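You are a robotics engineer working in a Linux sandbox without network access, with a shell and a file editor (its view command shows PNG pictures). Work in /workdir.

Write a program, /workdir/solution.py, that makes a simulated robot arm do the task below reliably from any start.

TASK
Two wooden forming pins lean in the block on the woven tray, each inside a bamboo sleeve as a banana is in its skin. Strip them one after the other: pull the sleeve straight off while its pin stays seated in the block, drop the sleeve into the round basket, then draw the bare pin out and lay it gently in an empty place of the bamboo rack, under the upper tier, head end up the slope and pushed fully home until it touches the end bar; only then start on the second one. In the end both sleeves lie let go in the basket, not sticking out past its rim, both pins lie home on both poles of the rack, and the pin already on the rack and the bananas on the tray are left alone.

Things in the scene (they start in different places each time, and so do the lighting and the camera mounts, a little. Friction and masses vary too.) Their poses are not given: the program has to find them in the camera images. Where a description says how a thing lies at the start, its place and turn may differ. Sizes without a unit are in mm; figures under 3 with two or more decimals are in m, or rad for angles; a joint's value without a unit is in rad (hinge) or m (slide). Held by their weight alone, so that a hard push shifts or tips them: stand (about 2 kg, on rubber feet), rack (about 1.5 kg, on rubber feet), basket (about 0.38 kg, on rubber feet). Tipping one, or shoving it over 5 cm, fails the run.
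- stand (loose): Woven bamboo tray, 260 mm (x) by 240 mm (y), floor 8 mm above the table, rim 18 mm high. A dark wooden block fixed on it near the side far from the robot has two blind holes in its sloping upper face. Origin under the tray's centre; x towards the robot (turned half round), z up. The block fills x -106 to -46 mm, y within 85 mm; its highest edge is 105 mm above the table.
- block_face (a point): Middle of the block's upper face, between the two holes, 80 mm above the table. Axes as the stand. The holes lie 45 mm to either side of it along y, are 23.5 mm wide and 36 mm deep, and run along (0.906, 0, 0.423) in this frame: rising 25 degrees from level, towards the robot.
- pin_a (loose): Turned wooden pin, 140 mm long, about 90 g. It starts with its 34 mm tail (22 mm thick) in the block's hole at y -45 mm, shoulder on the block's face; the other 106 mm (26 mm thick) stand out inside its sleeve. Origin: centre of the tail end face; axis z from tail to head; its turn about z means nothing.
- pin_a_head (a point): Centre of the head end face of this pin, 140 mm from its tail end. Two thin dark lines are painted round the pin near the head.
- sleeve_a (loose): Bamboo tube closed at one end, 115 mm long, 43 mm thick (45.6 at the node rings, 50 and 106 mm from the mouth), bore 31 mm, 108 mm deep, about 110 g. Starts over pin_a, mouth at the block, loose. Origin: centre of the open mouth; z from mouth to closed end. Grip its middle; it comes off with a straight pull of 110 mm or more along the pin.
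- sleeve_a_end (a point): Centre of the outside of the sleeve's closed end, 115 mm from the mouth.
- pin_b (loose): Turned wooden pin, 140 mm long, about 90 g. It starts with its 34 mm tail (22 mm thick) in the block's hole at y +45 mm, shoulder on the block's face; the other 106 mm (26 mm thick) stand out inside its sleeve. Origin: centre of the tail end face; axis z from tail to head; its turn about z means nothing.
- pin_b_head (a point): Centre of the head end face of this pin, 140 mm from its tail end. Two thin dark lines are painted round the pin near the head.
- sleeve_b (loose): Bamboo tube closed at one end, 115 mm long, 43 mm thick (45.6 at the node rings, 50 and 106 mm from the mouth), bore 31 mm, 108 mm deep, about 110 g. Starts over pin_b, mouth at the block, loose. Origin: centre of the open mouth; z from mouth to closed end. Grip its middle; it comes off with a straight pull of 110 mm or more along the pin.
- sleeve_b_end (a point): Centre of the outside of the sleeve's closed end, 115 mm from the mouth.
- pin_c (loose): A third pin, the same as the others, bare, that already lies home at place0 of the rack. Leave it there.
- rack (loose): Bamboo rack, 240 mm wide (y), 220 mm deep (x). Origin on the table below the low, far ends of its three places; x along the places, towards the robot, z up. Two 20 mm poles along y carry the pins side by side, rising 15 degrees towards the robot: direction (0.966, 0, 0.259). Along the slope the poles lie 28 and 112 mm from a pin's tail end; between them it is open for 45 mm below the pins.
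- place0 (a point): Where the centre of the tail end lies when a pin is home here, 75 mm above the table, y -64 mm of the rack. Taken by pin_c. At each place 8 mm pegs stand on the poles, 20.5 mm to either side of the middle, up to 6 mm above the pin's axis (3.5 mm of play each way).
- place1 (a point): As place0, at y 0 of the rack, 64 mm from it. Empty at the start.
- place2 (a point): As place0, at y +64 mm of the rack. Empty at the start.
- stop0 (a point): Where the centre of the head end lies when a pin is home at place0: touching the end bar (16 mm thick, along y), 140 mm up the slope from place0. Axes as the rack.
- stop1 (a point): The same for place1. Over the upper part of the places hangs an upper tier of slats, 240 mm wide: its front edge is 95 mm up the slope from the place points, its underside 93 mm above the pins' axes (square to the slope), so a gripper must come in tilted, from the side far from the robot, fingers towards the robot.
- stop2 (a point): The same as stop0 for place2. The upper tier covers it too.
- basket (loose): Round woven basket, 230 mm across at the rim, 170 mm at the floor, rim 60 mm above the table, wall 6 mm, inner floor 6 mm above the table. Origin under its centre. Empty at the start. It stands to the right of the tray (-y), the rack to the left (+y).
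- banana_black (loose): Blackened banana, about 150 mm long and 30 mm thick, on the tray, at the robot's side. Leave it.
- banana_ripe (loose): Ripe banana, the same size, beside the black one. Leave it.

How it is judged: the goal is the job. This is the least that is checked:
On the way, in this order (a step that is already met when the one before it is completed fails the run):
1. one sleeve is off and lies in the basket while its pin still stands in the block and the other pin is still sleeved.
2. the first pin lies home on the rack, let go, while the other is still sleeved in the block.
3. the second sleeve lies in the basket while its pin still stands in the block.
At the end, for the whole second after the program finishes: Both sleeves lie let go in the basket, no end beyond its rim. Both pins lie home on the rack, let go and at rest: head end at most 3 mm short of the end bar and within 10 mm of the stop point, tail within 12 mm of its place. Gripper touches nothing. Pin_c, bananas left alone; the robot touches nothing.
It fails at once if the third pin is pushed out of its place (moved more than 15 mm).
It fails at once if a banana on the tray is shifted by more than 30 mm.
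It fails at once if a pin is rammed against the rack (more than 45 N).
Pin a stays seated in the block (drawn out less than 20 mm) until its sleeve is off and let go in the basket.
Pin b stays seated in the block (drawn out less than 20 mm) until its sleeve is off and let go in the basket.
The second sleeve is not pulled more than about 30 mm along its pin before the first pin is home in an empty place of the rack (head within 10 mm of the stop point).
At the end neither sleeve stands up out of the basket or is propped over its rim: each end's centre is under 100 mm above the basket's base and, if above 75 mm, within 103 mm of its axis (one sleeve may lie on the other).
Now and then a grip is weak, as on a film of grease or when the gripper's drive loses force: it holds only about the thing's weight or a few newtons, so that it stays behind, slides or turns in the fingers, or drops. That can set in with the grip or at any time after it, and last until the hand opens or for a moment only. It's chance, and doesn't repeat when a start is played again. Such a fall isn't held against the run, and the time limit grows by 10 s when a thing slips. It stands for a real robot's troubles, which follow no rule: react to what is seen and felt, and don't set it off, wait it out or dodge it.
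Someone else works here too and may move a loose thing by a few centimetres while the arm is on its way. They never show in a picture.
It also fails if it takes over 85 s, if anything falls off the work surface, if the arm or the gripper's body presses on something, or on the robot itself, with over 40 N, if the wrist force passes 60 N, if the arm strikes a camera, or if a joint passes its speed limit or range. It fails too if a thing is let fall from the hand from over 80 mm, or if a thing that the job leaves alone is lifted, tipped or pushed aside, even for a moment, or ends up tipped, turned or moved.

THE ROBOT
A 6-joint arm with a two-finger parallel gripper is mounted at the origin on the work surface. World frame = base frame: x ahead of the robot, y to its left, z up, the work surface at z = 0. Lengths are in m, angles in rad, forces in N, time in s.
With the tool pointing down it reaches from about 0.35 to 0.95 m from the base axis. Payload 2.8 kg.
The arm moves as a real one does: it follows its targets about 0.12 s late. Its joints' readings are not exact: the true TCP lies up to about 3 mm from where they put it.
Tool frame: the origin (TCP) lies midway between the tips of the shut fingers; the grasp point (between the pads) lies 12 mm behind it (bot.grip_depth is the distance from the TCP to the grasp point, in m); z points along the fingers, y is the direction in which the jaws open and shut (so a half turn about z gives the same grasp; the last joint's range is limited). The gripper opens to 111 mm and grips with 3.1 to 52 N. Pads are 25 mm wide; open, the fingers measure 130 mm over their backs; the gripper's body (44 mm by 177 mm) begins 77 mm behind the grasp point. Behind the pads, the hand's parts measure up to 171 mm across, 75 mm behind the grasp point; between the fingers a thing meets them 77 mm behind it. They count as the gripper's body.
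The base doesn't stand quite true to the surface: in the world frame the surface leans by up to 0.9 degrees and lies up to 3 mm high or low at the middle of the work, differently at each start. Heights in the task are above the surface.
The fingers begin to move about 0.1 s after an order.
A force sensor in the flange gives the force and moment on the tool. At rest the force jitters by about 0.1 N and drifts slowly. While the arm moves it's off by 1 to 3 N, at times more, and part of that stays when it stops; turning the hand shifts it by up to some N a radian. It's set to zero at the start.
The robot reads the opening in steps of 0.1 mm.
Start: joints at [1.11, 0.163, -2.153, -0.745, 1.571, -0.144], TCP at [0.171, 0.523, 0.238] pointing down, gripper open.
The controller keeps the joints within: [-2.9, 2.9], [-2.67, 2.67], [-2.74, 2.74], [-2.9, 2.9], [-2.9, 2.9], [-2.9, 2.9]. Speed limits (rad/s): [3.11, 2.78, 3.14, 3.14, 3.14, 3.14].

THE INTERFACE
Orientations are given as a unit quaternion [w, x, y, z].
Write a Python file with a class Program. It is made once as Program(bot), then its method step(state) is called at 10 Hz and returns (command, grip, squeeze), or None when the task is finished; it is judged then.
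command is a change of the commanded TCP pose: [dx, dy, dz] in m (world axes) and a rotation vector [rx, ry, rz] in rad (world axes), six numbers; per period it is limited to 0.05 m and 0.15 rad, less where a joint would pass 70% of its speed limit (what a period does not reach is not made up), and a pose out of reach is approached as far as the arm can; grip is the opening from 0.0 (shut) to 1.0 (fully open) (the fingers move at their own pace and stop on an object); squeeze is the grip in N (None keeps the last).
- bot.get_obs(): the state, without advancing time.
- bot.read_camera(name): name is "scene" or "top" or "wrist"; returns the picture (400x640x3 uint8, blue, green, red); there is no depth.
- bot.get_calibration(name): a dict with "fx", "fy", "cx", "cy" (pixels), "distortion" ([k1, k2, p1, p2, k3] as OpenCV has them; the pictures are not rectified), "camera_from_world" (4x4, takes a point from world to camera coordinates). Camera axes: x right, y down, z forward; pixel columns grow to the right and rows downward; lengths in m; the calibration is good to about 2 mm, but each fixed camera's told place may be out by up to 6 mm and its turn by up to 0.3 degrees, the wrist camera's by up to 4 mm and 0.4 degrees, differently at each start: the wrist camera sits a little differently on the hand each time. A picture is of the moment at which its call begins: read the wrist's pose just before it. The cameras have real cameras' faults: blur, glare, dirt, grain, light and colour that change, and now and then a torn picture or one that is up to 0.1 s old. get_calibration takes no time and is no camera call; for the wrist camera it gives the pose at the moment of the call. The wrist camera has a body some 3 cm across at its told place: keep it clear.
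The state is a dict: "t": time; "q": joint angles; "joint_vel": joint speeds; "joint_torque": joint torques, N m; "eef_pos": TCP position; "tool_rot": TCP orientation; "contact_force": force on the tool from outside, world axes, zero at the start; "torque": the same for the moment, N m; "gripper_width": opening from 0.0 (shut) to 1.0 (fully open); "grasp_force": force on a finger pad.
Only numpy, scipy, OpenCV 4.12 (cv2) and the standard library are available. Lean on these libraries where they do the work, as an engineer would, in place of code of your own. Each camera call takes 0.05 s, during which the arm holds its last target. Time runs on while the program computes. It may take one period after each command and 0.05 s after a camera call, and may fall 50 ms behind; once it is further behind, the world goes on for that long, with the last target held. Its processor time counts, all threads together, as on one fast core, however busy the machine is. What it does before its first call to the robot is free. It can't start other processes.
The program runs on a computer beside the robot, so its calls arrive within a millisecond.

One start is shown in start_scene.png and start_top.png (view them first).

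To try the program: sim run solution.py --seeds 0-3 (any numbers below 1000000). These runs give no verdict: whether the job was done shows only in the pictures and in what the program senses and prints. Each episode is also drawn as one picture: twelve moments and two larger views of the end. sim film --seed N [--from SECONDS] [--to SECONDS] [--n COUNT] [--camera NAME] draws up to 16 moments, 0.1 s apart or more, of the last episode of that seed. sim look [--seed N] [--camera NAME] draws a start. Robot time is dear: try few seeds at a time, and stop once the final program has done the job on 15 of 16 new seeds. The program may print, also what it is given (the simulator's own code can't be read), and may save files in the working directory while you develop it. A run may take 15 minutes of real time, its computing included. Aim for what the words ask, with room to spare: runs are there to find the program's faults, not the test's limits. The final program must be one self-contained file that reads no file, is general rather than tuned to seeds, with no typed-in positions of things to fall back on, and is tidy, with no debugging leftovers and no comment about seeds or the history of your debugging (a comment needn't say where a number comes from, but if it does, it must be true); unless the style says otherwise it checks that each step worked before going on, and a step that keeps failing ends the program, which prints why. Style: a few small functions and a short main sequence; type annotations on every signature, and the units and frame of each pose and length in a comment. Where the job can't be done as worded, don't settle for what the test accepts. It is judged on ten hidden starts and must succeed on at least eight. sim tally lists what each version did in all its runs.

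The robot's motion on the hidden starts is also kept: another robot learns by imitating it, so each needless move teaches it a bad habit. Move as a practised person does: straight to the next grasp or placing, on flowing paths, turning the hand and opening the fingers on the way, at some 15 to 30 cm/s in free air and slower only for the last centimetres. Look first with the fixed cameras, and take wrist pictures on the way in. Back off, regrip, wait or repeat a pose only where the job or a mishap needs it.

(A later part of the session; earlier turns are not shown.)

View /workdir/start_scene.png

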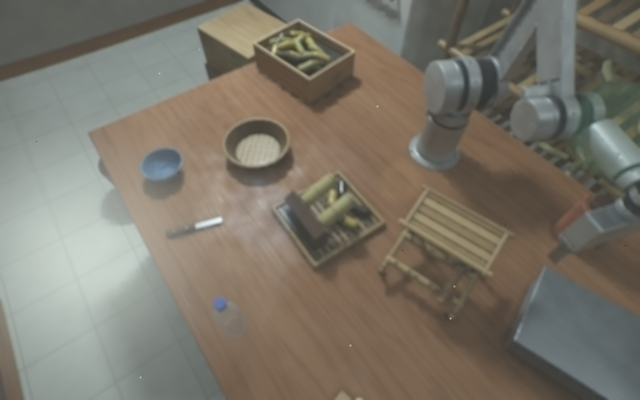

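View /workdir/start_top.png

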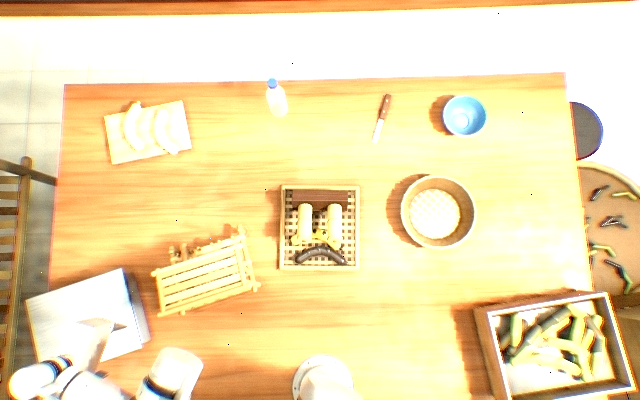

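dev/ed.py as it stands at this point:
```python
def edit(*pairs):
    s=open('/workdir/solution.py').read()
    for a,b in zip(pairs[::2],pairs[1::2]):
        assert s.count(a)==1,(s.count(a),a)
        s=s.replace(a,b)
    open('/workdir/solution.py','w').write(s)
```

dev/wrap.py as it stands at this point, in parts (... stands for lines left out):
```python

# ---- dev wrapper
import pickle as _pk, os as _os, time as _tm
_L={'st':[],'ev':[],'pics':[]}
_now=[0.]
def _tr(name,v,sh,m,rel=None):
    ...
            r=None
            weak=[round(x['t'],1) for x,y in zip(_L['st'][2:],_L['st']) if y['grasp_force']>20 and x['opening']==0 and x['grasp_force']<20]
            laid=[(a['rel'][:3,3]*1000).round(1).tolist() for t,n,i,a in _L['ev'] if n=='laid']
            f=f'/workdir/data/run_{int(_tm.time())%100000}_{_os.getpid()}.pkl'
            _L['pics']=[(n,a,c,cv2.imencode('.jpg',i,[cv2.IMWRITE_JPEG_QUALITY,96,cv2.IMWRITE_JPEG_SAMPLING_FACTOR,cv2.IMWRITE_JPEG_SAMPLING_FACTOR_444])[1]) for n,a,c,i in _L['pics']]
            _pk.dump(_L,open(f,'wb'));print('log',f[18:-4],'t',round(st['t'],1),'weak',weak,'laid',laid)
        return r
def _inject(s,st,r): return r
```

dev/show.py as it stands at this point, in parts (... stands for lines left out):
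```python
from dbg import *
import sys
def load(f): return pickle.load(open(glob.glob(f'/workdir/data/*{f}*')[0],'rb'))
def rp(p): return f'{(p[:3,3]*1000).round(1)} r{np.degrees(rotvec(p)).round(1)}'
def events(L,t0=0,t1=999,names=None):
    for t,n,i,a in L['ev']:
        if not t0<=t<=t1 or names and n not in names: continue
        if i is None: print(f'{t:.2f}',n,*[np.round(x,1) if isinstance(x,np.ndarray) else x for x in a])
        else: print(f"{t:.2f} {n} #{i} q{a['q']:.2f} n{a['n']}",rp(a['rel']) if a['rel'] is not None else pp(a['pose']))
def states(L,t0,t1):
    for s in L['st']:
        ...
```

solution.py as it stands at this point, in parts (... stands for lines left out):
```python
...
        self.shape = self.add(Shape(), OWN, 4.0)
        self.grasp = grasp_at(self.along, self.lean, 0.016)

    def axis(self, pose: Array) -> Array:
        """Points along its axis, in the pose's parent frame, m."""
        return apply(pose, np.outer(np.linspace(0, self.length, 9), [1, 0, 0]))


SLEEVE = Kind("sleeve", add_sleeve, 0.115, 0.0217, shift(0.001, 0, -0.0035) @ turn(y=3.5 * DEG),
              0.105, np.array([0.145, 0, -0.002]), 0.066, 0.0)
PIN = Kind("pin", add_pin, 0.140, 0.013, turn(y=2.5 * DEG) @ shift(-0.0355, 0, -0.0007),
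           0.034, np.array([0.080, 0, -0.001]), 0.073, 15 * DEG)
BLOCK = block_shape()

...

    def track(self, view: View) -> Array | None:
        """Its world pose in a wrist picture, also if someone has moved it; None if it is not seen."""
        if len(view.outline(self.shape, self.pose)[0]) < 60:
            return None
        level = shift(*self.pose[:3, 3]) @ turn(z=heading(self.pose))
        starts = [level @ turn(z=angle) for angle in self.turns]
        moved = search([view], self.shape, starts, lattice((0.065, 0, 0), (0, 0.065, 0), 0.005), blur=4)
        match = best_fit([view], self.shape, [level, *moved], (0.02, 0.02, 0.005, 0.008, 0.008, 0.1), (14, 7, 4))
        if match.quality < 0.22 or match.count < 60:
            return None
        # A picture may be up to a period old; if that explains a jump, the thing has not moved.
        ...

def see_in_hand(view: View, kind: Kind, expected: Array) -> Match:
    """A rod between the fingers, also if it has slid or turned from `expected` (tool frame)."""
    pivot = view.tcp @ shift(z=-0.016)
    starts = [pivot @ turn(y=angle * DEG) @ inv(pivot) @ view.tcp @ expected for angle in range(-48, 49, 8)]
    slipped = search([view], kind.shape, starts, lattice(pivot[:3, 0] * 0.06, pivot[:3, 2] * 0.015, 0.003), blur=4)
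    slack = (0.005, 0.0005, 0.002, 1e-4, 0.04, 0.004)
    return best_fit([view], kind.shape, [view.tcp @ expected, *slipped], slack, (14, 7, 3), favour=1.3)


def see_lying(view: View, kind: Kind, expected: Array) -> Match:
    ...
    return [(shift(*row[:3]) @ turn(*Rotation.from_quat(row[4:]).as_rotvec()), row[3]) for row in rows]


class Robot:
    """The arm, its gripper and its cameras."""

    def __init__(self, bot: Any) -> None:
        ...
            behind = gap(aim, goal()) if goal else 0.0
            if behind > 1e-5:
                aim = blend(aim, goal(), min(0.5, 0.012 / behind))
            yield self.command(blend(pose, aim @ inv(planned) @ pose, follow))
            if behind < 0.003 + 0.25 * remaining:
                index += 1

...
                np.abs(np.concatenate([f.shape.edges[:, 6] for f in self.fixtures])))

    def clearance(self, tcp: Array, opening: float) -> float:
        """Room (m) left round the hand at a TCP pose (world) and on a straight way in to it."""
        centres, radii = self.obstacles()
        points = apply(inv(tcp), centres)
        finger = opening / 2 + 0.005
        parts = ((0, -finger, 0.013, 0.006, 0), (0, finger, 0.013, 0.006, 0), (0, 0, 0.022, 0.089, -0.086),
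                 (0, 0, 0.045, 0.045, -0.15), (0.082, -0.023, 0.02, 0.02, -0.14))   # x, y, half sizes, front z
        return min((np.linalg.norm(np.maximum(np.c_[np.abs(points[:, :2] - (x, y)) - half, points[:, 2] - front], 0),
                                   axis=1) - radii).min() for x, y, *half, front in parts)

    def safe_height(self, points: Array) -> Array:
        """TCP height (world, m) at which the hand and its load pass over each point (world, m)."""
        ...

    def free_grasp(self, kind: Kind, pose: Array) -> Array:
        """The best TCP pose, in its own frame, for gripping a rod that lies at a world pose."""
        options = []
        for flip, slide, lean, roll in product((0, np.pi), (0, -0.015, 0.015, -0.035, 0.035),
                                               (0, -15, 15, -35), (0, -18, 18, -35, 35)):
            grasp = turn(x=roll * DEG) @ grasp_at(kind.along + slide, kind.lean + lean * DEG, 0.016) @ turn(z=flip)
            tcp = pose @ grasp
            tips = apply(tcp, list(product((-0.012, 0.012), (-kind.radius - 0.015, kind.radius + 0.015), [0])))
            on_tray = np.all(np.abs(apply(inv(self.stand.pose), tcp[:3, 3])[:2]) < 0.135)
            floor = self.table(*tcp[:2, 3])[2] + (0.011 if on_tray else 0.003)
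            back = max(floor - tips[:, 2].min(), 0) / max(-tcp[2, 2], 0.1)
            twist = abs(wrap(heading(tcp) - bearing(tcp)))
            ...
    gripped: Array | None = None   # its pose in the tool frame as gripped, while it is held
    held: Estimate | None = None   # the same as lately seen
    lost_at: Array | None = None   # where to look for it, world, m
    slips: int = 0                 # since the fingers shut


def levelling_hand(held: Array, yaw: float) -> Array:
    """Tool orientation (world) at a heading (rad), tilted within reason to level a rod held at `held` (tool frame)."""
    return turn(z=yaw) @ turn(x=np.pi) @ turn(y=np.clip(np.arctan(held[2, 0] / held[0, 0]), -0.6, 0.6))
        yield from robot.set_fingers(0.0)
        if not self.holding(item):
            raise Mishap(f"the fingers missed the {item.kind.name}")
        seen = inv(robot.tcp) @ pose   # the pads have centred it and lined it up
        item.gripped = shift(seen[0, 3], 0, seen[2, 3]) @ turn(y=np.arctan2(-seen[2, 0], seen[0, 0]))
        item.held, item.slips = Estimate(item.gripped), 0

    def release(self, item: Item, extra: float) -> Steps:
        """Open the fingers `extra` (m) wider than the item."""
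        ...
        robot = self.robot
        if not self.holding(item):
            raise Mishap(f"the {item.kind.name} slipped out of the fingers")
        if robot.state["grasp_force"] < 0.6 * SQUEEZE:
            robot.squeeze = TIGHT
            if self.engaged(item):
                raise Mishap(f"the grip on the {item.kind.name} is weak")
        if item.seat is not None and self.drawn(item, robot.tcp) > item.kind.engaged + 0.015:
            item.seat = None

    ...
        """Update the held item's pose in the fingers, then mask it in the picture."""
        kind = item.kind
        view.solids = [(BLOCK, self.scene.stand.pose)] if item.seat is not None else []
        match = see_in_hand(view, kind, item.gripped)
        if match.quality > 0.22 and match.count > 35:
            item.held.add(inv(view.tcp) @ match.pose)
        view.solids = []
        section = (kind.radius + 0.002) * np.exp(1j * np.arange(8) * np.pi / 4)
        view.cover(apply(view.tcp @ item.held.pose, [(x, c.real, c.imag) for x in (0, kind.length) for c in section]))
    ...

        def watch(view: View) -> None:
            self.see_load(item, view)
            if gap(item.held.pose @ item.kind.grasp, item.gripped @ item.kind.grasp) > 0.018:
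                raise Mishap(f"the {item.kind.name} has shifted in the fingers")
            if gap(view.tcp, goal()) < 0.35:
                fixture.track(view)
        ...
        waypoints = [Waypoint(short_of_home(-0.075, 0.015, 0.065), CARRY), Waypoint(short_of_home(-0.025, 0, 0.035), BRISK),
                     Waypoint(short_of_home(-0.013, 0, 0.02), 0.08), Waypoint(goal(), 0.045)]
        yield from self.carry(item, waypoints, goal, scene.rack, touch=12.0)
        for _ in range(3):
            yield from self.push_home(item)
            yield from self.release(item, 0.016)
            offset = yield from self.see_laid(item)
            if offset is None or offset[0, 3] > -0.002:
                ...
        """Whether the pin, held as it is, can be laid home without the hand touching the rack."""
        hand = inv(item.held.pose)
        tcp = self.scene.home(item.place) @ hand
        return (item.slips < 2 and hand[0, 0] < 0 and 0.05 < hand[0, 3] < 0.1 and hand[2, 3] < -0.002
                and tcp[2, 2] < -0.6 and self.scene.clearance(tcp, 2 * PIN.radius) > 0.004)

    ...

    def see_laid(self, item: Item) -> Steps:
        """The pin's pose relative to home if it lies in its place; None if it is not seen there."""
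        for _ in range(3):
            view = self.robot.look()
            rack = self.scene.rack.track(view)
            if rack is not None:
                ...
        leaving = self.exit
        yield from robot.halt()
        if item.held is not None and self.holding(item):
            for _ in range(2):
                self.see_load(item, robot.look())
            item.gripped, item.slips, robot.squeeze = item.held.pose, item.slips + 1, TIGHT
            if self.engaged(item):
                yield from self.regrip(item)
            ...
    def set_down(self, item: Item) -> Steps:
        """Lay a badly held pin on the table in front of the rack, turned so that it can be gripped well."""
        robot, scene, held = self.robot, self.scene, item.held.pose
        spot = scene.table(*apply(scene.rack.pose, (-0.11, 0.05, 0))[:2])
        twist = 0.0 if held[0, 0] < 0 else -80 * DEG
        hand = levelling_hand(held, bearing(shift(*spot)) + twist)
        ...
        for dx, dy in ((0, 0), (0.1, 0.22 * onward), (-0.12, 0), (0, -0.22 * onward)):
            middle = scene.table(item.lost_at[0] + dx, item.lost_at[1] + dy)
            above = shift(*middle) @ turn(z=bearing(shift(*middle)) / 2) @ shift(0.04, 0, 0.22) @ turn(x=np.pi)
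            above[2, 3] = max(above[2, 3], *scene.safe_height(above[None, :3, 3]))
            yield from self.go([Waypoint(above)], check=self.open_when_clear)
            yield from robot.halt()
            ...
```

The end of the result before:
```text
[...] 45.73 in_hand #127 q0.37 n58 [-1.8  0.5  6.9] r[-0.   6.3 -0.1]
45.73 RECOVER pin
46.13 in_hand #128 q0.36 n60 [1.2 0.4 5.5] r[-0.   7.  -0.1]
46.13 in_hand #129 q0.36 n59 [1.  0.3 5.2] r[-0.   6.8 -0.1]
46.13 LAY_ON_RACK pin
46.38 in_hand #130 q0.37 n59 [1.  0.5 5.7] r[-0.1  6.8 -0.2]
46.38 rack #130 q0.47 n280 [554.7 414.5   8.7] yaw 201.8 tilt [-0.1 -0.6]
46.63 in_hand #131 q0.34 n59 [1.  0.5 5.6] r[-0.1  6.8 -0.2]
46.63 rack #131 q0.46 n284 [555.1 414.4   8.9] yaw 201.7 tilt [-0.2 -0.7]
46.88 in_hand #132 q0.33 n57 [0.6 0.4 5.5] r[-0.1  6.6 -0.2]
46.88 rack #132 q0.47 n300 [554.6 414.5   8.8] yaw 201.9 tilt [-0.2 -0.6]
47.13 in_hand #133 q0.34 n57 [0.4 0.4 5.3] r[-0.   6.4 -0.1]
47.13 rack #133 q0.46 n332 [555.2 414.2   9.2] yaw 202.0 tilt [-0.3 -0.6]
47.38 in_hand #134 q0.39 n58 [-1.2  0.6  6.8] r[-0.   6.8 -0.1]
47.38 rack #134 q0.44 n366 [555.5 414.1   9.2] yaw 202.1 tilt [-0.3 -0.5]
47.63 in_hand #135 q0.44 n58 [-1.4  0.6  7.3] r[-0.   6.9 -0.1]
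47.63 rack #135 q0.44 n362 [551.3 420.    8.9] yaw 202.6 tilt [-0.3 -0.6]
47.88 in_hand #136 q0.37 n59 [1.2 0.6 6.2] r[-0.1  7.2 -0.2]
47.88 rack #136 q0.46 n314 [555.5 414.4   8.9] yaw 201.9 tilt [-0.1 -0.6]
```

```bash
cd /workdir/dev; cat > kin.py <<'E'
from show import *
from scipy.optimize import least_squares
S=load('17200')['st'][::5]+load('17154')['st'][::5]+pickle.load(open('../data/survey.pkl','rb'))[0][::3]
def fk(q,p,sg=(1,1)):
    d1,a2,a3,d4,d5,d6,e=p
    T=turn(z=q[0])@shift(0,0,d1)@turn(y=q[1])@shift(0,0,a2)@turn(y=-q[2])@shift(0,0,a3)@turn(y=q[3])@shift(0,d4,d5)@turn(z=sg[0]*(q[4]-np.pi/2))@turn(y=np.pi/2)@shift(e,0,d6)
    return T
for sg in(1,-1):
    r=least_squares(lambda p:np.concatenate([fk(s['q'],p,(sg,1))[:3,3]-s['eef_pos'] for s in S]),[.2,.4,.4,.08,.12,.25,0]);print(sg,r.x,r.fun.std())
E
python3 kin.py; python3 show.py s 17154 44.3 46; python3 show.py s 17200 51.8 53.3; python3 show.py p 17154 123 124 125 126 128 134 57 69 109
```

View /workdir/pics/z.png

```text
1 [ 0.2974  0.4161  0.3506  0.0791  0.1657  0.2319 -0.0535] 1.1854931249822303e-11
-1 [0.2572 0.3904 0.3396 0.081  0.3363 0.1708 0.1173] 0.020233892665166356
44.33 [588.3  15.3  84.9] [-25.3   0.4  14.9] F [ 8.1 -8.4  1.4] w25.6 g25.0 cpu14
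44.48 [574.7  16.8  91.4] [-24.5   1.4  15.2] F [ 2.4 -6.4 -2.3] w25.5 g25.0 cpu62
44.58 [563.   17.8  95.5] [-21.    6.5  18.5] F [ 1.1 -3.5 -3. ] w25.5 g24.9 cpu13
44.73 [549.2  19.3 106. ] [-9.1 16.2 16.4] F [ 0.8 -3.7 -2.9] w25.5 g24.9 cpu45
44.83 [544.   21.3 112.5] [ 0.5 30.4 19.1] F [-0.1 -4.6 -3.8] w25.5 g24.9 cpu9
44.98 [542.5  34.7 123.9] [11.  37.  17.6] F [ 0.4 -4.9 -3.1] w25.5 g24.9 cpu55
45.08 [541.7  49.5 129.2] [22.6 43.6 22.1] F [-1.4 -3.6 -4.5] w25.5 g24.9 cpu13
45.23 [554.1  73.9 144.1] [21.9 41.4 15.6] F [-0.  -4.6 -2.8] w25.5 g24.9 cpu67
45.33 [563.6  91.1 154.5] [24.1 46.6 11. ] F [-0.5 -3.2 -1.9] w25.5 g24.9 cpu16
45.48 [577.2 117.7 164. ] [21.9 42.7  3.7] F [-0.4 -4.4 -3.4] w25.5 g24.9 cpu94
45.58 [586.8 135.6 169.2] [24.  47.9 -2.1] F [-1.1 -6.3 -2.6] w25.5 g24.9 cpu9
45.73 [600.1 163.1 171. ] [10.7 20.4 -3.8] F [-0.3 -4.3 -4.1] w25.5 g24.9 cpu49
45.83 [608.5 179.3 171.3] [ 2.3  4.2 -4.1] F [ 1.7 -2.2 -0.7] w25.5 g24.9 cpu1
45.93 [609.7 185.  168. ] [ 1.1 -1.5 -0.9] F [ 0.8 -2.5 -3.4] w25.5 g24.9 cpu0
51.84 [459.1 -56.3 117.3] [-0.6 28.8 18.4] F [ 0.8 -5.8 -3.5] w25.6 g24.7 cpu13
51.99 [455.2 -44.6 127.8] [13.1 36.1 19.4] F [ 0.9 -5.7 -3.4] w25.6 g24.7 cpu50
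52.09 [454.8 -29.5 133.6] [25.4 41.8 23.7] F [-1.  -4.8 -4.3] w25.6 g24.7 cpu8
52.24 [467.7  -6.9 147.2] [25.2 40.6 17.4] F [-0.4 -5.  -4.2] w25.6 g24.7 cpu67
52.34 [478.3   9.9 158. ] [27.5 45.8 10.8] F [-0.7 -6.5 -4. ] w25.6 g24.7 cpu13
52.49 [494.2  35.4 169. ] [24.8 42.9  1.3] F [ 0.3 -5.6 -4.5] w25.6 g24.7 cpu50
52.59 [504.5  53.2 172.5] [27.7 47.9 -2.6] F [ 0.2 -5.3 -2.6] w25.6 g24.7 cpu10
52.74 [519.5  80.1 173.2] [25.3 43.7 -5.5] F [-0.2 -5.9 -5.2] w25.6 g24.7 cpu76
52.84 [530.6  98.3 173.8] [26.8 47.9 -9.6] F [ 0.5 -5.  -2.5] w25.6 g24.7 cpu13
52.99 [545.2 125.4 170. ] [23.4 43.4 -8.5] F [-0.4 -5.1 -4.6] w25.6 g24.7 cpu82
53.09 [556.  143.5 168.7] [ 18.7  47.8 -10.6] F [ 0.6 -5.4 -3.5] w25.6 g24.7 cpu11
53.24 [568.1 170.5 163.1] [ 6.6 20.8 -5. ] F [ 1.  -5.1 -4.3] w25.6 g24.7 cpu48
```

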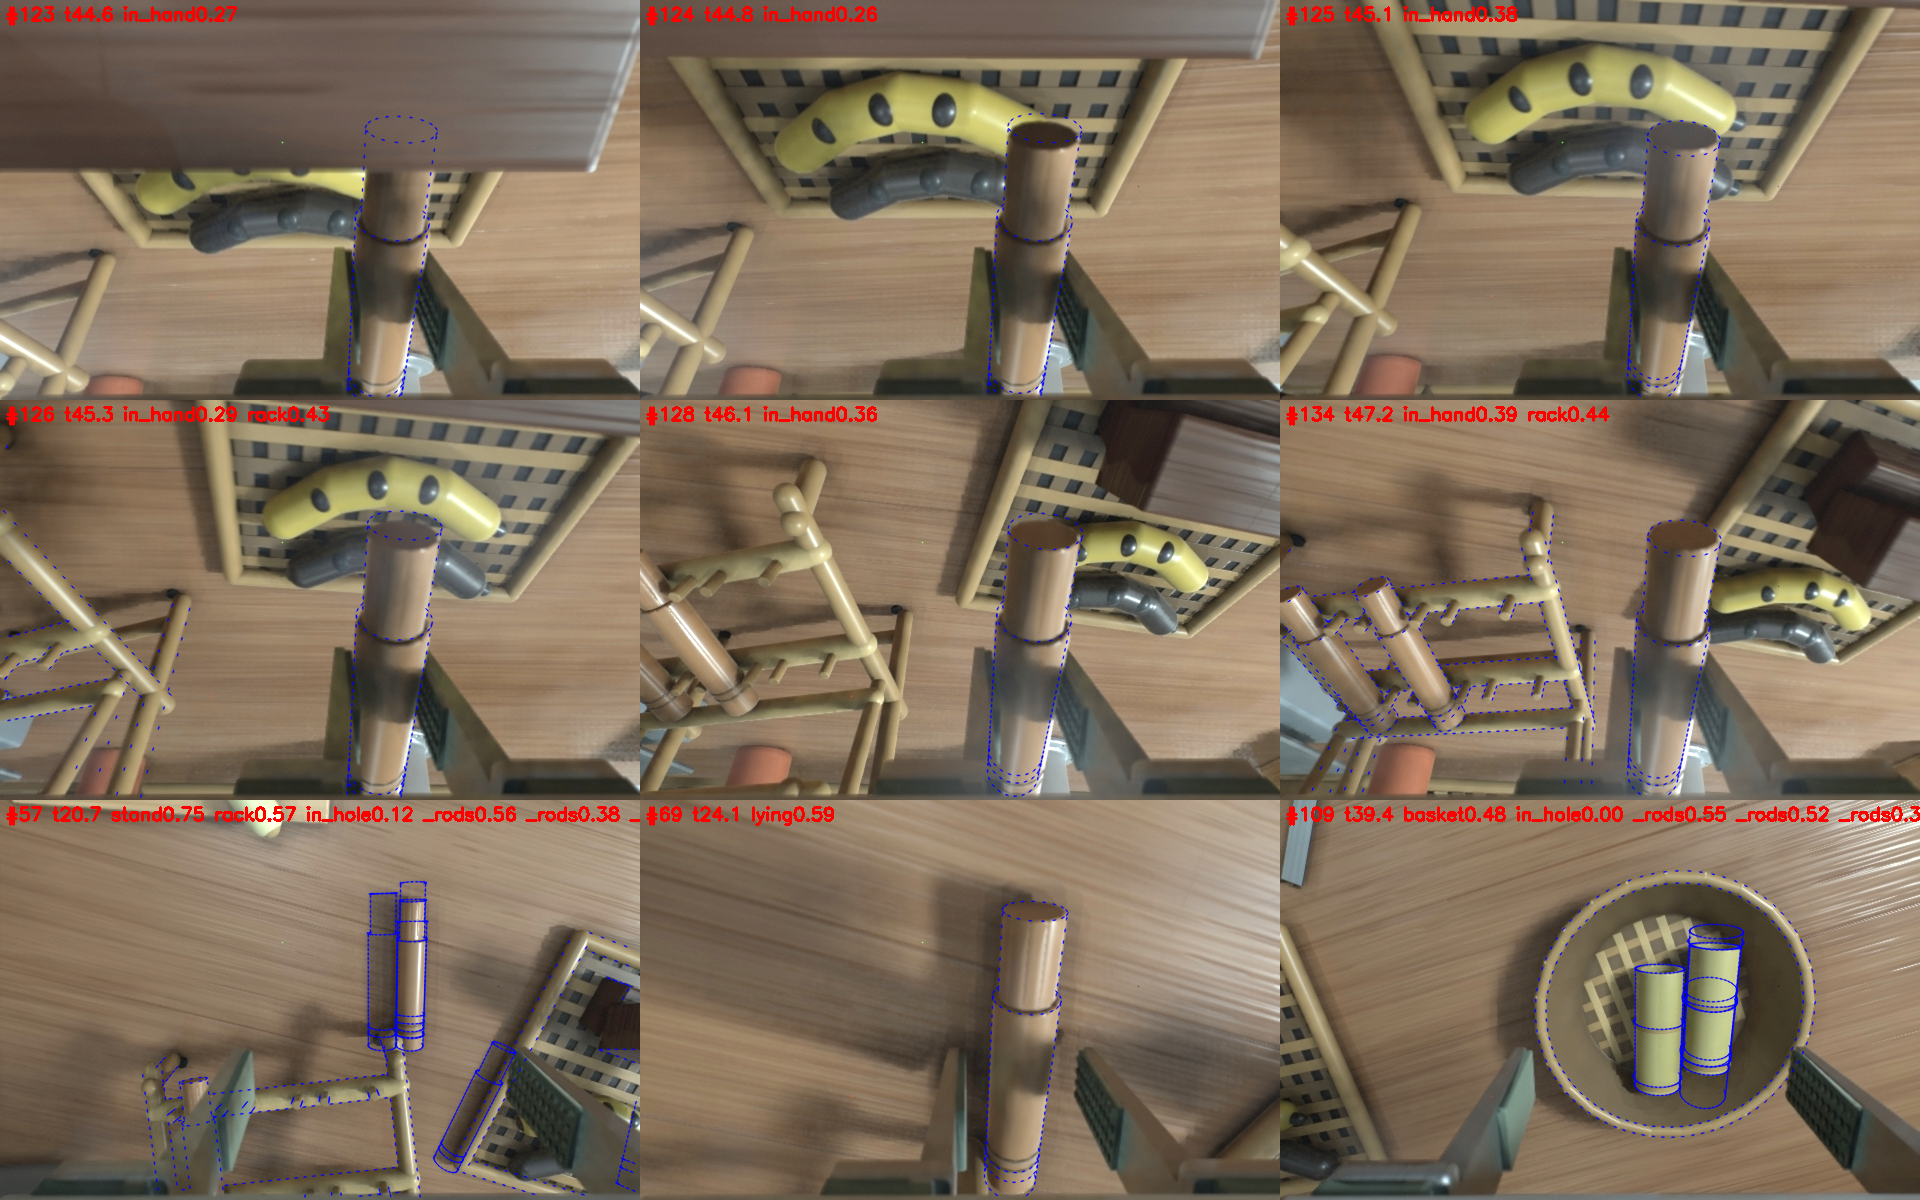

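```bash
cd /workdir/dev; python3 - <<'E'
from ed import edit
edit(
# path bending
'''            yield self.command(blend(pose, aim @ inv(planned) @ pose, follow))
''','''            bent = aim @ inv(planned) @ pose
            bent[:3, 3] = pose[:3, 3] + aim[:3, 3] - planned[:3, 3]
            yield self.command(blend(pose, bent, follow))
''',
# in hand
'''    pivot = view.tcp @ shift(z=-0.016)
    starts = [pivot @ turn(y=angle * DEG) @ inv(pivot) @ view.tcp @ expected for angle in range(-48, 49, 8)]
    slipped = search([view], kind.shape, starts, lattice(pivot[:3, 0] * 0.06, pivot[:3, 2] * 0.015, 0.003), blur=4)
    slack = (0.005, 0.0005, 0.002, 1e-4, 0.04, 0.004)
    return best_fit([view], kind.shape, [view.tcp @ expected, *slipped], slack, (14, 7, 3), favour=1.3)
''','''    slack, reaches = (0.005, 0.0005, 0.004, 1e-4, 0.08, 0.004), (14, 7, 3)
    match = fit([view], kind.shape, view.tcp @ expected, slack, reaches)
    pads = view.tcp @ shift(z=-0.012)
    turns = range(-12, 13, 6) if match.quality > 0.3 else range(-84, 85, 7)
    starts = [pads @ turn(y=angle * DEG) @ inv(pads) @ match.pose for angle in turns]
    slipped = [pose for start in starts for pose in [start]]
    slipped = search([view], kind.shape, starts, lattice(pads[:3, 0] * 0.05, pads[:3, 2] * 0.03, 0.003), blur=4, keep=3)
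    between = [pose for pose in slipped if np.abs(kind.axis(inv(pads) @ pose, 30)[:, ::2]).max(1).min() < 0.02]
    return best_fit([view], kind.shape, [match.pose, *between], slack, reaches[1:], favour=1.2)
'''.replace("    slipped = [pose for start in starts for pose in [start]]\n",""),
'''    def axis(self, pose: Array) -> Array:
        """Points along its axis, in the pose's parent frame, m."""
        return apply(pose, np.outer(np.linspace(0, self.length, 9), [1, 0, 0]))''',
'''    def axis(self, pose: Array, count: int = 9) -> Array:
        """Points along its axis, in the pose's parent frame, m."""
        return apply(pose, np.outer(np.linspace(0, self.length, count), [1, 0, 0]))''',
'''        match = see_in_hand(view, kind, item.gripped)
        if match.quality > 0.22 and match.count > 35:
            item.held.add(inv(view.tcp) @ match.pose)
''','''        match = see_in_hand(view, kind, item.held.pose)
        seen = match.quality > 0.2 and match.count > 35
        item.unseen = 0 if seen or item.seat is not None else item.unseen + 1
        if seen:
            item.held.add(in_jaw_plane(inv(view.tcp) @ match.pose))
''',
'''        seen = inv(robot.tcp) @ pose   # the pads have centred it and lined it up
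        item.gripped = shift(seen[0, 3], 0, seen[2, 3]) @ turn(y=np.arctan2(-seen[2, 0], seen[0, 0]))
        item.held, item.slips = Estimate(item.gripped), 0
''','''        item.gripped = in_jaw_plane(inv(robot.tcp) @ pose)
        item.held, item.slips, item.unseen, item.weak = Estimate(item.gripped), 0, 0, False
''',
'''def levelling_hand(''','''def in_jaw_plane(pose: Array) -> Array:
    """A rod's pose in the tool frame once the pads have centred it and lined it up."""
    return shift(pose[0, 3], 0, pose[2, 3]) @ turn(y=np.arctan2(-pose[2, 0], pose[0, 0]))


def levelling_hand(''',
'''    slips: int = 0                 # since the fingers shut
''','''    slips: int = 0                 # mishaps since the fingers shut
    unseen: int = 0                # pictures in a row that did not show it in the fingers
    weak: bool = False             # whether the grip feels weak
''',
'''        if robot.state["grasp_force"] < 0.6 * SQUEEZE:
            robot.squeeze = TIGHT
            if self.engaged(item):
                raise Mishap(f"the grip on the {item.kind.name} is weak")
''','''        was_weak, item.weak = item.weak, robot.state["grasp_force"] < 0.6 * SQUEEZE
        if item.weak:
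            robot.squeeze = TIGHT
            if self.engaged(item):
                raise Mishap(f"the grip on the {item.kind.name} is weak")
        elif was_weak and item.kind is PIN:
            raise Mishap("the grip on the pin faltered")
''',
'''            if gap(item.held.pose @ item.kind.grasp, item.gripped @ item.kind.grasp) > 0.018:
''','''            if gap(item.held.pose @ item.kind.grasp, item.gripped @ item.kind.grasp) > 0.03 or item.unseen == 3:
''',
'''        return (item.slips < 2 and hand[0, 0] < 0''','''        return (item.slips < 3 and item.unseen < 3 and hand[0, 0] < 0''',
'''            for _ in range(2):
                self.see_load(item, robot.look())
''','''            for _ in range(3):
                self.see_load(item, robot.look())
''',
'''np.array([0.080, 0, -0.001])''','''np.array([0.080, 0, 0.001])''',
'''shift(-0.0355, 0, -0.0007)''','''shift(-0.036, 0, -0.0007)''',
# tracking needs enough outline
'''        if len(view.outline(self.shape, self.pose)[0]) < 60:
''','''        enough = min(100, len(self.shape.edges) // 3)
        if len(view.outline(self.shape, self.pose)[0]) < enough:
''',
'''match.count < 60:''','''match.count < enough:''',
# arm model
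'''class Robot:
''','''def wrist_points(tcp: Array) -> Array:
    """Points (world, m) along the arm's wrist links and the end of its forearm at a TCP pose (world)."""
    outer = tcp[:3, 3] - 0.232 * tcp[:3, 2]
    azimuth = np.arctan2(outer[1], outer[0]) - np.arcsin(min(0.079 / np.hypot(*outer[:2]), 1))
    forward, left = turn(z=azimuth)[:3, :2].T
    inner = outer - 0.219 * unit(np.cross(tcp[:3, 2], left))
    forearm = inner - 0.079 * left
    return np.array([*np.linspace(outer, inner, 6), forearm, forearm - 0.05 * left, forearm + (0, 0, 0.04) - 0.05 * forward])


class Robot:
''',
'''        """Room (m) left round the hand at a TCP pose (world) and on a straight way in to it."""''',
'''        """Room (m) left round the arm's wrist at a TCP pose (world), and round the hand on its straight way in."""''',
'''        return min((np.linalg.norm(np.maximum(np.c_[np.abs(points[:, :2] - (x, y)) - half, points[:, 2] - front], 0),
                                   axis=1) - radii).min() for x, y, *half, front in parts)
''','''        hand = min((np.linalg.norm(np.maximum(np.c_[np.abs(points[:, :2] - (x, y)) - half, points[:, 2] - front], 0),
                                   axis=1) - radii).min() for x, y, *half, front in parts)
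        wrist = wrist_points(tcp)
        from_base = np.linalg.norm(wrist[:, :2], axis=1).min() - 0.15
        return min(hand, (cdist(wrist, centres) - radii).min() - 0.06, wrist[:, 2].min() - 0.18, from_base)
''',
'''        options = []
        for flip''','''        sunk = max(self.table(*point[:2])[2] + kind.radius - point[2] for point in kind.axis(pose, 2))
        pose, options = shift(z=max(sunk, 0)) @ pose, []
        for flip''',
'''(0, -15, 15, -35), (0''','''(0, -15, 15, 30, -35), (0''',
'''(0.011 if on_tray else 0.003)''','''(0.010 if on_tray else 0.002)''',
'''            above[2, 3] = max(''','''            above[:2, 3] *= max(1.0, 0.42 / np.hypot(*above[:2, 3]))
            above[2, 3] = max(''',
'''(-0.11, 0.05, 0)''','''(-0.13, 0.05, 0)''',
)
s=open('wrap.py').read()
s=s.replace("_L={'st':[],'ev':[],'pics':[]}","""_F=f'/workdir/data/run_{int(_tm.time())%100000}_{_os.getpid()}.pkl';_fh=open(_F,'wb');print('log',_F[18:-4])
class _Ls(list):
    def __init__(s,k): s.k=k
    def append(s,x):
        if s.k=='pics': x=(*x[:3],cv2.imencode('.jpg',x[3],[cv2.IMWRITE_JPEG_QUALITY,96,cv2.IMWRITE_JPEG_SAMPLING_FACTOR,cv2.IMWRITE_JPEG_SAMPLING_FACTOR_444])[1])
        _pk.dump((s.k,x),_fh);_fh.flush();list.append(s,None if s.k=='pics' else x)
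_L={k:_Ls(k) for k in('st','ev','pics')}""")
a=s.index("            f=f'/workdir");b=s.index("print('log',f[18")
s=s[:a]+"            "+s[b:].replace("'log',f[18:-4],","")
open('wrap.py','w').write(s)
s=open('show.py').read()
s=s.replace("def load(f): return pickle.load(open(glob.glob(f'/workdir/data/*{f}*')[0],'rb'))","""def load(f):
    h=open(glob.glob(f'/workdir/data/*{f}*')[0],'rb');x=pickle.load(h)
    if isinstance(x,dict): return x
    L={'st':[],'ev':[],'pics':[]}
    try:
        while 1: L[x[0]].append(x[1]);x=pickle.load(h)
    except Exception: return L""")
open('show.py','w').write(s)
E
python3 - <<'E'
from show import *
import time
# arm model check against joint data, and in-hand tracker replay
L=load('17154')
s=L['st'][200];q=s['q'];T=turn(z=q[0])@shift(0,0,.2974)@turn(y=q[1])@shift(0,0,.4161)@turn(y=-q[2])@shift(0,0,.3506)
print(T[:3,3],wrist_points(toolpose(s))[6])
for f in ['17154','17200','16812','16802','16818']:
    L=load(f);prev=None;out=[]
    for t,n,i,a in L['ev']:
        if n=='GRIP':
            if out: print(f,kind.name,' '.join(out))
            prev=None;out=[];kind=PIN if a[0]=='pin' else SLEEVE
        if n=='in_hand':
            _,s,c,b=L['pics'][i];tcp=toolpose(s)
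            if prev is None: prev=Estimate(inv(tcp)@a['pose'])
            if a['n']<35: continue
            v=View(cv2.imdecode(b,1),c,tcp);v.camera_from_world=a['cam'];v.clear[-45:]=0;w=s['gripper_width']*.111
            for side in(-1,1): v.cover(apply(tcp,[(x,side*(w/2+y*MM),z*MM) for x in(-.014,.014) for y,z in((-1.5,2),(9,2),(-1.5,-90),(15,-90))]))
            m=see_in_hand(v,kind,prev.pose)
            if m.quality>.2 and m.count>35: prev.add(in_jaw_plane(inv(tcp)@m.pose))
            r=prev.pose@kind.grasp;out.append(f'{m.quality*100:.0f}:{r[0,3]*1e3:.0f},{r[2,3]*1e3:.0f},{np.degrees(rotvec(r)[1]):.0f}')
    print(f,kind.name,' '.join(out))
E
```

```text
[0.5228 0.1794 0.289 ] [0.523  0.1796 0.2891]
17154 sleeve 29:1,1,1 38:-1,-2,-1 38:-1,-2,-1 39:0,-1,1 37:0,-1,1 41:0,-0,-0 49:-0,-1,-0 51:-0,-1,-1 46:-0,-1,-2 38:-0,0,-1 41:-0,0,-2 41:-0,0,-2 44:-0,0,-2 46:-0,-0,-2 41:-0,1,-1 38:-0,1,-1 31:-0,1,-1 39:-0,1,-1 41:-0,1,-1 46:-0,1,-1 46:-0,1,-1 34:-0,1,-1
17154 pin 33:-1,-1,-0 41:-1,-1,-0 45:-5,1,-0 44:-5,1,-1 39:-5,2,-0 50:-5,1,-1 19:-5,1,-1
17154 pin 49:-0,8,-2 49:-0,8,-2 52:-0,8,-2 53:0,7,-2 48:0,7,-2 43:0,7,-2 38:-0,8,-2 42:-0,8,-2 48:0,7,-2 45:0,7,-2 47:0,7,-2 51:0,7,-2 50:0,7,-2
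17154 sleeve 35:0,-1,-0 34:-0,-2,-1 36:-0,-2,-1 37:0,-2,1 33:0,-2,1 33:0,-2,-1 39:1,-2,-1 40:1,-2,-1 42:0,-2,-1 44:0,-2,-1 43:-0,-1,-2 44:0,-2,-1 47:0,1,-1 20:0,1,-1 21:0,-0,-1
17154 pin 21:-0,0,0 36:-0,0,0 30:-0,6,6 34:-1,4,5 31:-1,4,5 38:-4,2,2 39:-4,3,2 39:-4,2,2 41:-4,3,2 43:-4,3,2 40:-4,3,2 41:-4,3,2 47:-5,2,2 45:-4,3,2 38:-5,2,2 50:-5,3,1 45:-5,3,1 45:-5,3,1 47:-5,3,1
17200 sleeve 43:1,-0,1 40:-1,-5,-3 27:-1,-5,-3 33:-3,-8,-6 31:-3,-8,-7 30:-3,-8,-7 37:-3,-8,-7 37:1,-5,-4 44:1,-5,-4 41:1,-7,-5 37:1,-7,-5 42:1,-5,-4 39:1,-4,-3 35:1,-4,-3 7:1,-4,-3
17200 sleeve 40:0,-1,-0 39:0,-1,-0 36:0,-1,-0 38:1,-1,-0 37:1,-0,-0 35:1,-0,-0 40:1,-0,0 43:1,-0,0 46:1,-0,0 46:1,-0,0 42:1,-0,0 45:1,-0,0
17200 pin 22:-0,1,1 30:-0,1,1 39:-3,3,1 39:-3,3,1 37:-3,3,1 30:-3,3,1 30:-2,4,2 36:-2,4,2 32:-3,2,0 30:-4,3,0 36:-4,3,0 35:-4,2,-0 37:-4,3,-0 34:-3,4,1 36:-3,3,0
17200 sleeve 45:1,2,1 44:-2,1,-2 33:-2,1,-2 26:-0,1,-1 30:-0,1,-1 27:0,-1,-1 37:0,-1,-1 37:0,-0,-1 38:0,-0,-1 35:0,-1,-1 12:0,-1,-1 9:0,-1,-1
17200 sleeve 40:36,12,1 41:36,12,0 40:36,12,0 41:36,12,0 42:36,12,1 37:36,11,1 40:36,11,1 45:36,11,1 43:36,11,1 39:36,12,0 37:36,12,0
17200 pin 25:-0,2,1 29:-0,2,1 25:-3,4,1 28:-3,4,1 34:-2,3,2 28:-2,3,2 29:-1,8,4 26:0,7,5 28:0,7,5 23:-0,5,4 26:3,3,6 25:3,3,6 30:3,3,7 39:3,3,7 32:3,6,7 30:3,6,7 30:0,2,4 32:-0,2,4 29:-0,2,4
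16812 sleeve 56:1,-1,0 58:-1,-6,-6 32:-1,-6,-6 32:0,-5,-2 36:0,-0,0 34:0,-0,-0 43:0,-0,-0 50:-0,1,-0 49:-0,2,0 49:-0,2,0 51:0,1,0 41:0,1,-0 41:0,1,-0 31:0,0,-0 36:0,2,1 41:-0,1,0 38:-0,1,0 35:-0,1,-0 38:-0,1,-0
16812 pin 23:-0,1,0 31:0,-0,-0 44:-3,3,-0 41:-3,2,-1 33:-3,1,-1 42:-3,1,-1 42:-3,1,-1 39:-3,2,-1 42:-4,1,-2 35:-4,1,-2 38:-4,1,-2 45:-3,2,-1 40:-3,2,-1 40:-3,3,-1 38:-3,1,-1
16812 sleeve 46:1,-2,-1 60:0,-4,-3 47:0,-4,-3 35:-0,0,-1 36:-0,0,-1 45:-0,-0,-1 54:0,-0,-1 41:0,-0,-1 48:-1,1,-1 43:-0,1,-0 39:0,0,-0 32:0,0,0 40:0,0,1 37:0,1,0 43:0,1,0 39:-0,1,0
16812 pin 29:-0,-1,0 39:-0,-1,0 35:-1,1,-1 39:-2,-0,-2 38:-1,-0,-2 40:-1,-1,-2 38:-1,1,-1 44:-1,1,-1 40:-1,1,-2 34:-1,0,-2 33:-1,0,-2 39:-1,0,-2 41:-1,1,-2 42:-1,0,-2
16802 sleeve 48:1,0,1 48:1,0,1 45:2,0,2 39:1,-0,2 35:1,-0,2 43:-0,-0,0 59:0,1,0 55:-0,0,-0 53:-0,0,-0 44:-0,-0,-1 44:-0,-0,-1 38:0,-0,-1 39:0,-0,-1 38:-0,1,-1 40:-0,1,-1 45:-0,1,-1 52:0,2,-1 52:0,2,-1 44:0,2,-1 46:0,-1,-1
16802 pin 30:1,2,1 45:-2,4,0 42:-2,4,0 46:-2,4,0 45:-2,4,0 39:-2,4,0 49:-2,4,0 48:-1,3,1 43:-1,4,1 46:-1,4,1 44:-1,4,1 37:-1,4,1 42:-1,4,1 48:-1,4,2 45:-1,4,2
16802 sleeve 44:0,-1,0 44:0,-1,0 37:-0,-1,1 33:0,-1,1 36:-0,-1,1 38:-0,-1,-1 47:-0,-1,-1 42:-0,-1,-1 43:0,-3,-1 46:0,-3,-1 32:0,-3,-1 40:0,0,-1 42:0,0,-1 36:0,0,-1 46:0,-0,-1
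16802 pin 42:0,1,0 42:-2,4,-0 45:-2,4,0 40:-2,4,0 43:-2,4,0 38:-2,4,0 49:-2,4,0 50:-1,4,1 50:-1,4,1 48:-1,3,1 48:-1,3,1 47:-1,3,1 50:-1,4,1 48:-1,3,1
16818 sleeve 50:-0,0,0 48:0,0,1 42:0,0,1 41:0,0,1 43:-0,0,0 45:-1,1,0 57:-1,0,-0 61:-1,0,-1 56:-1,0,-1 44:-1,0,-1 46:-1,-0,-1 53:-1,0,-1 45:-1,-0,-1 43:-1,-0,-1 46:-1,4,-1 44:-1,4,-1 49:-0,5,-1 53:-0,5,-1 55:-1,6,-1
16818 pin 25:1,1,0 36:1,1,0 47:-1,3,1 49:-2,3,1 40:-2,3,1 42:-2,3,1 52:-2,3,1 53:-2,3,0 52:-2,3,0 50:-2,3,0 45:-2,3,0 49:-2,3,0 50:-2,4,0 48:-2,4,0
16818 sleeve 49:0,-1,-0 50:1,-1,1 47:1,-1,1 39:-0,-1,1 40:-1,-1,-0 40:-0,-1,-1 51:-0,-2,-1 54:-1,-2,-2 50:-1,-2,-2 42:-1,-2,-2 46:-0,-2,-2 38:0,-1,-1 42:0,-1,-1 42:0,-1,-1 46:-0,0,-1 47:-0,0,-1 52:-1,1,-2
16818 pin 32:0,1,0 43:0,1,0 49:-3,3,0 48:-3,3,0 40:-3,3,0 49:-2,3,1 50:-2,3,1 53:-2,3,1 43:-2,4,1 45:-2,3,1 52:-2,3,1 50:-2,3,1 50:-2,3,1 48:-2,3,1
```

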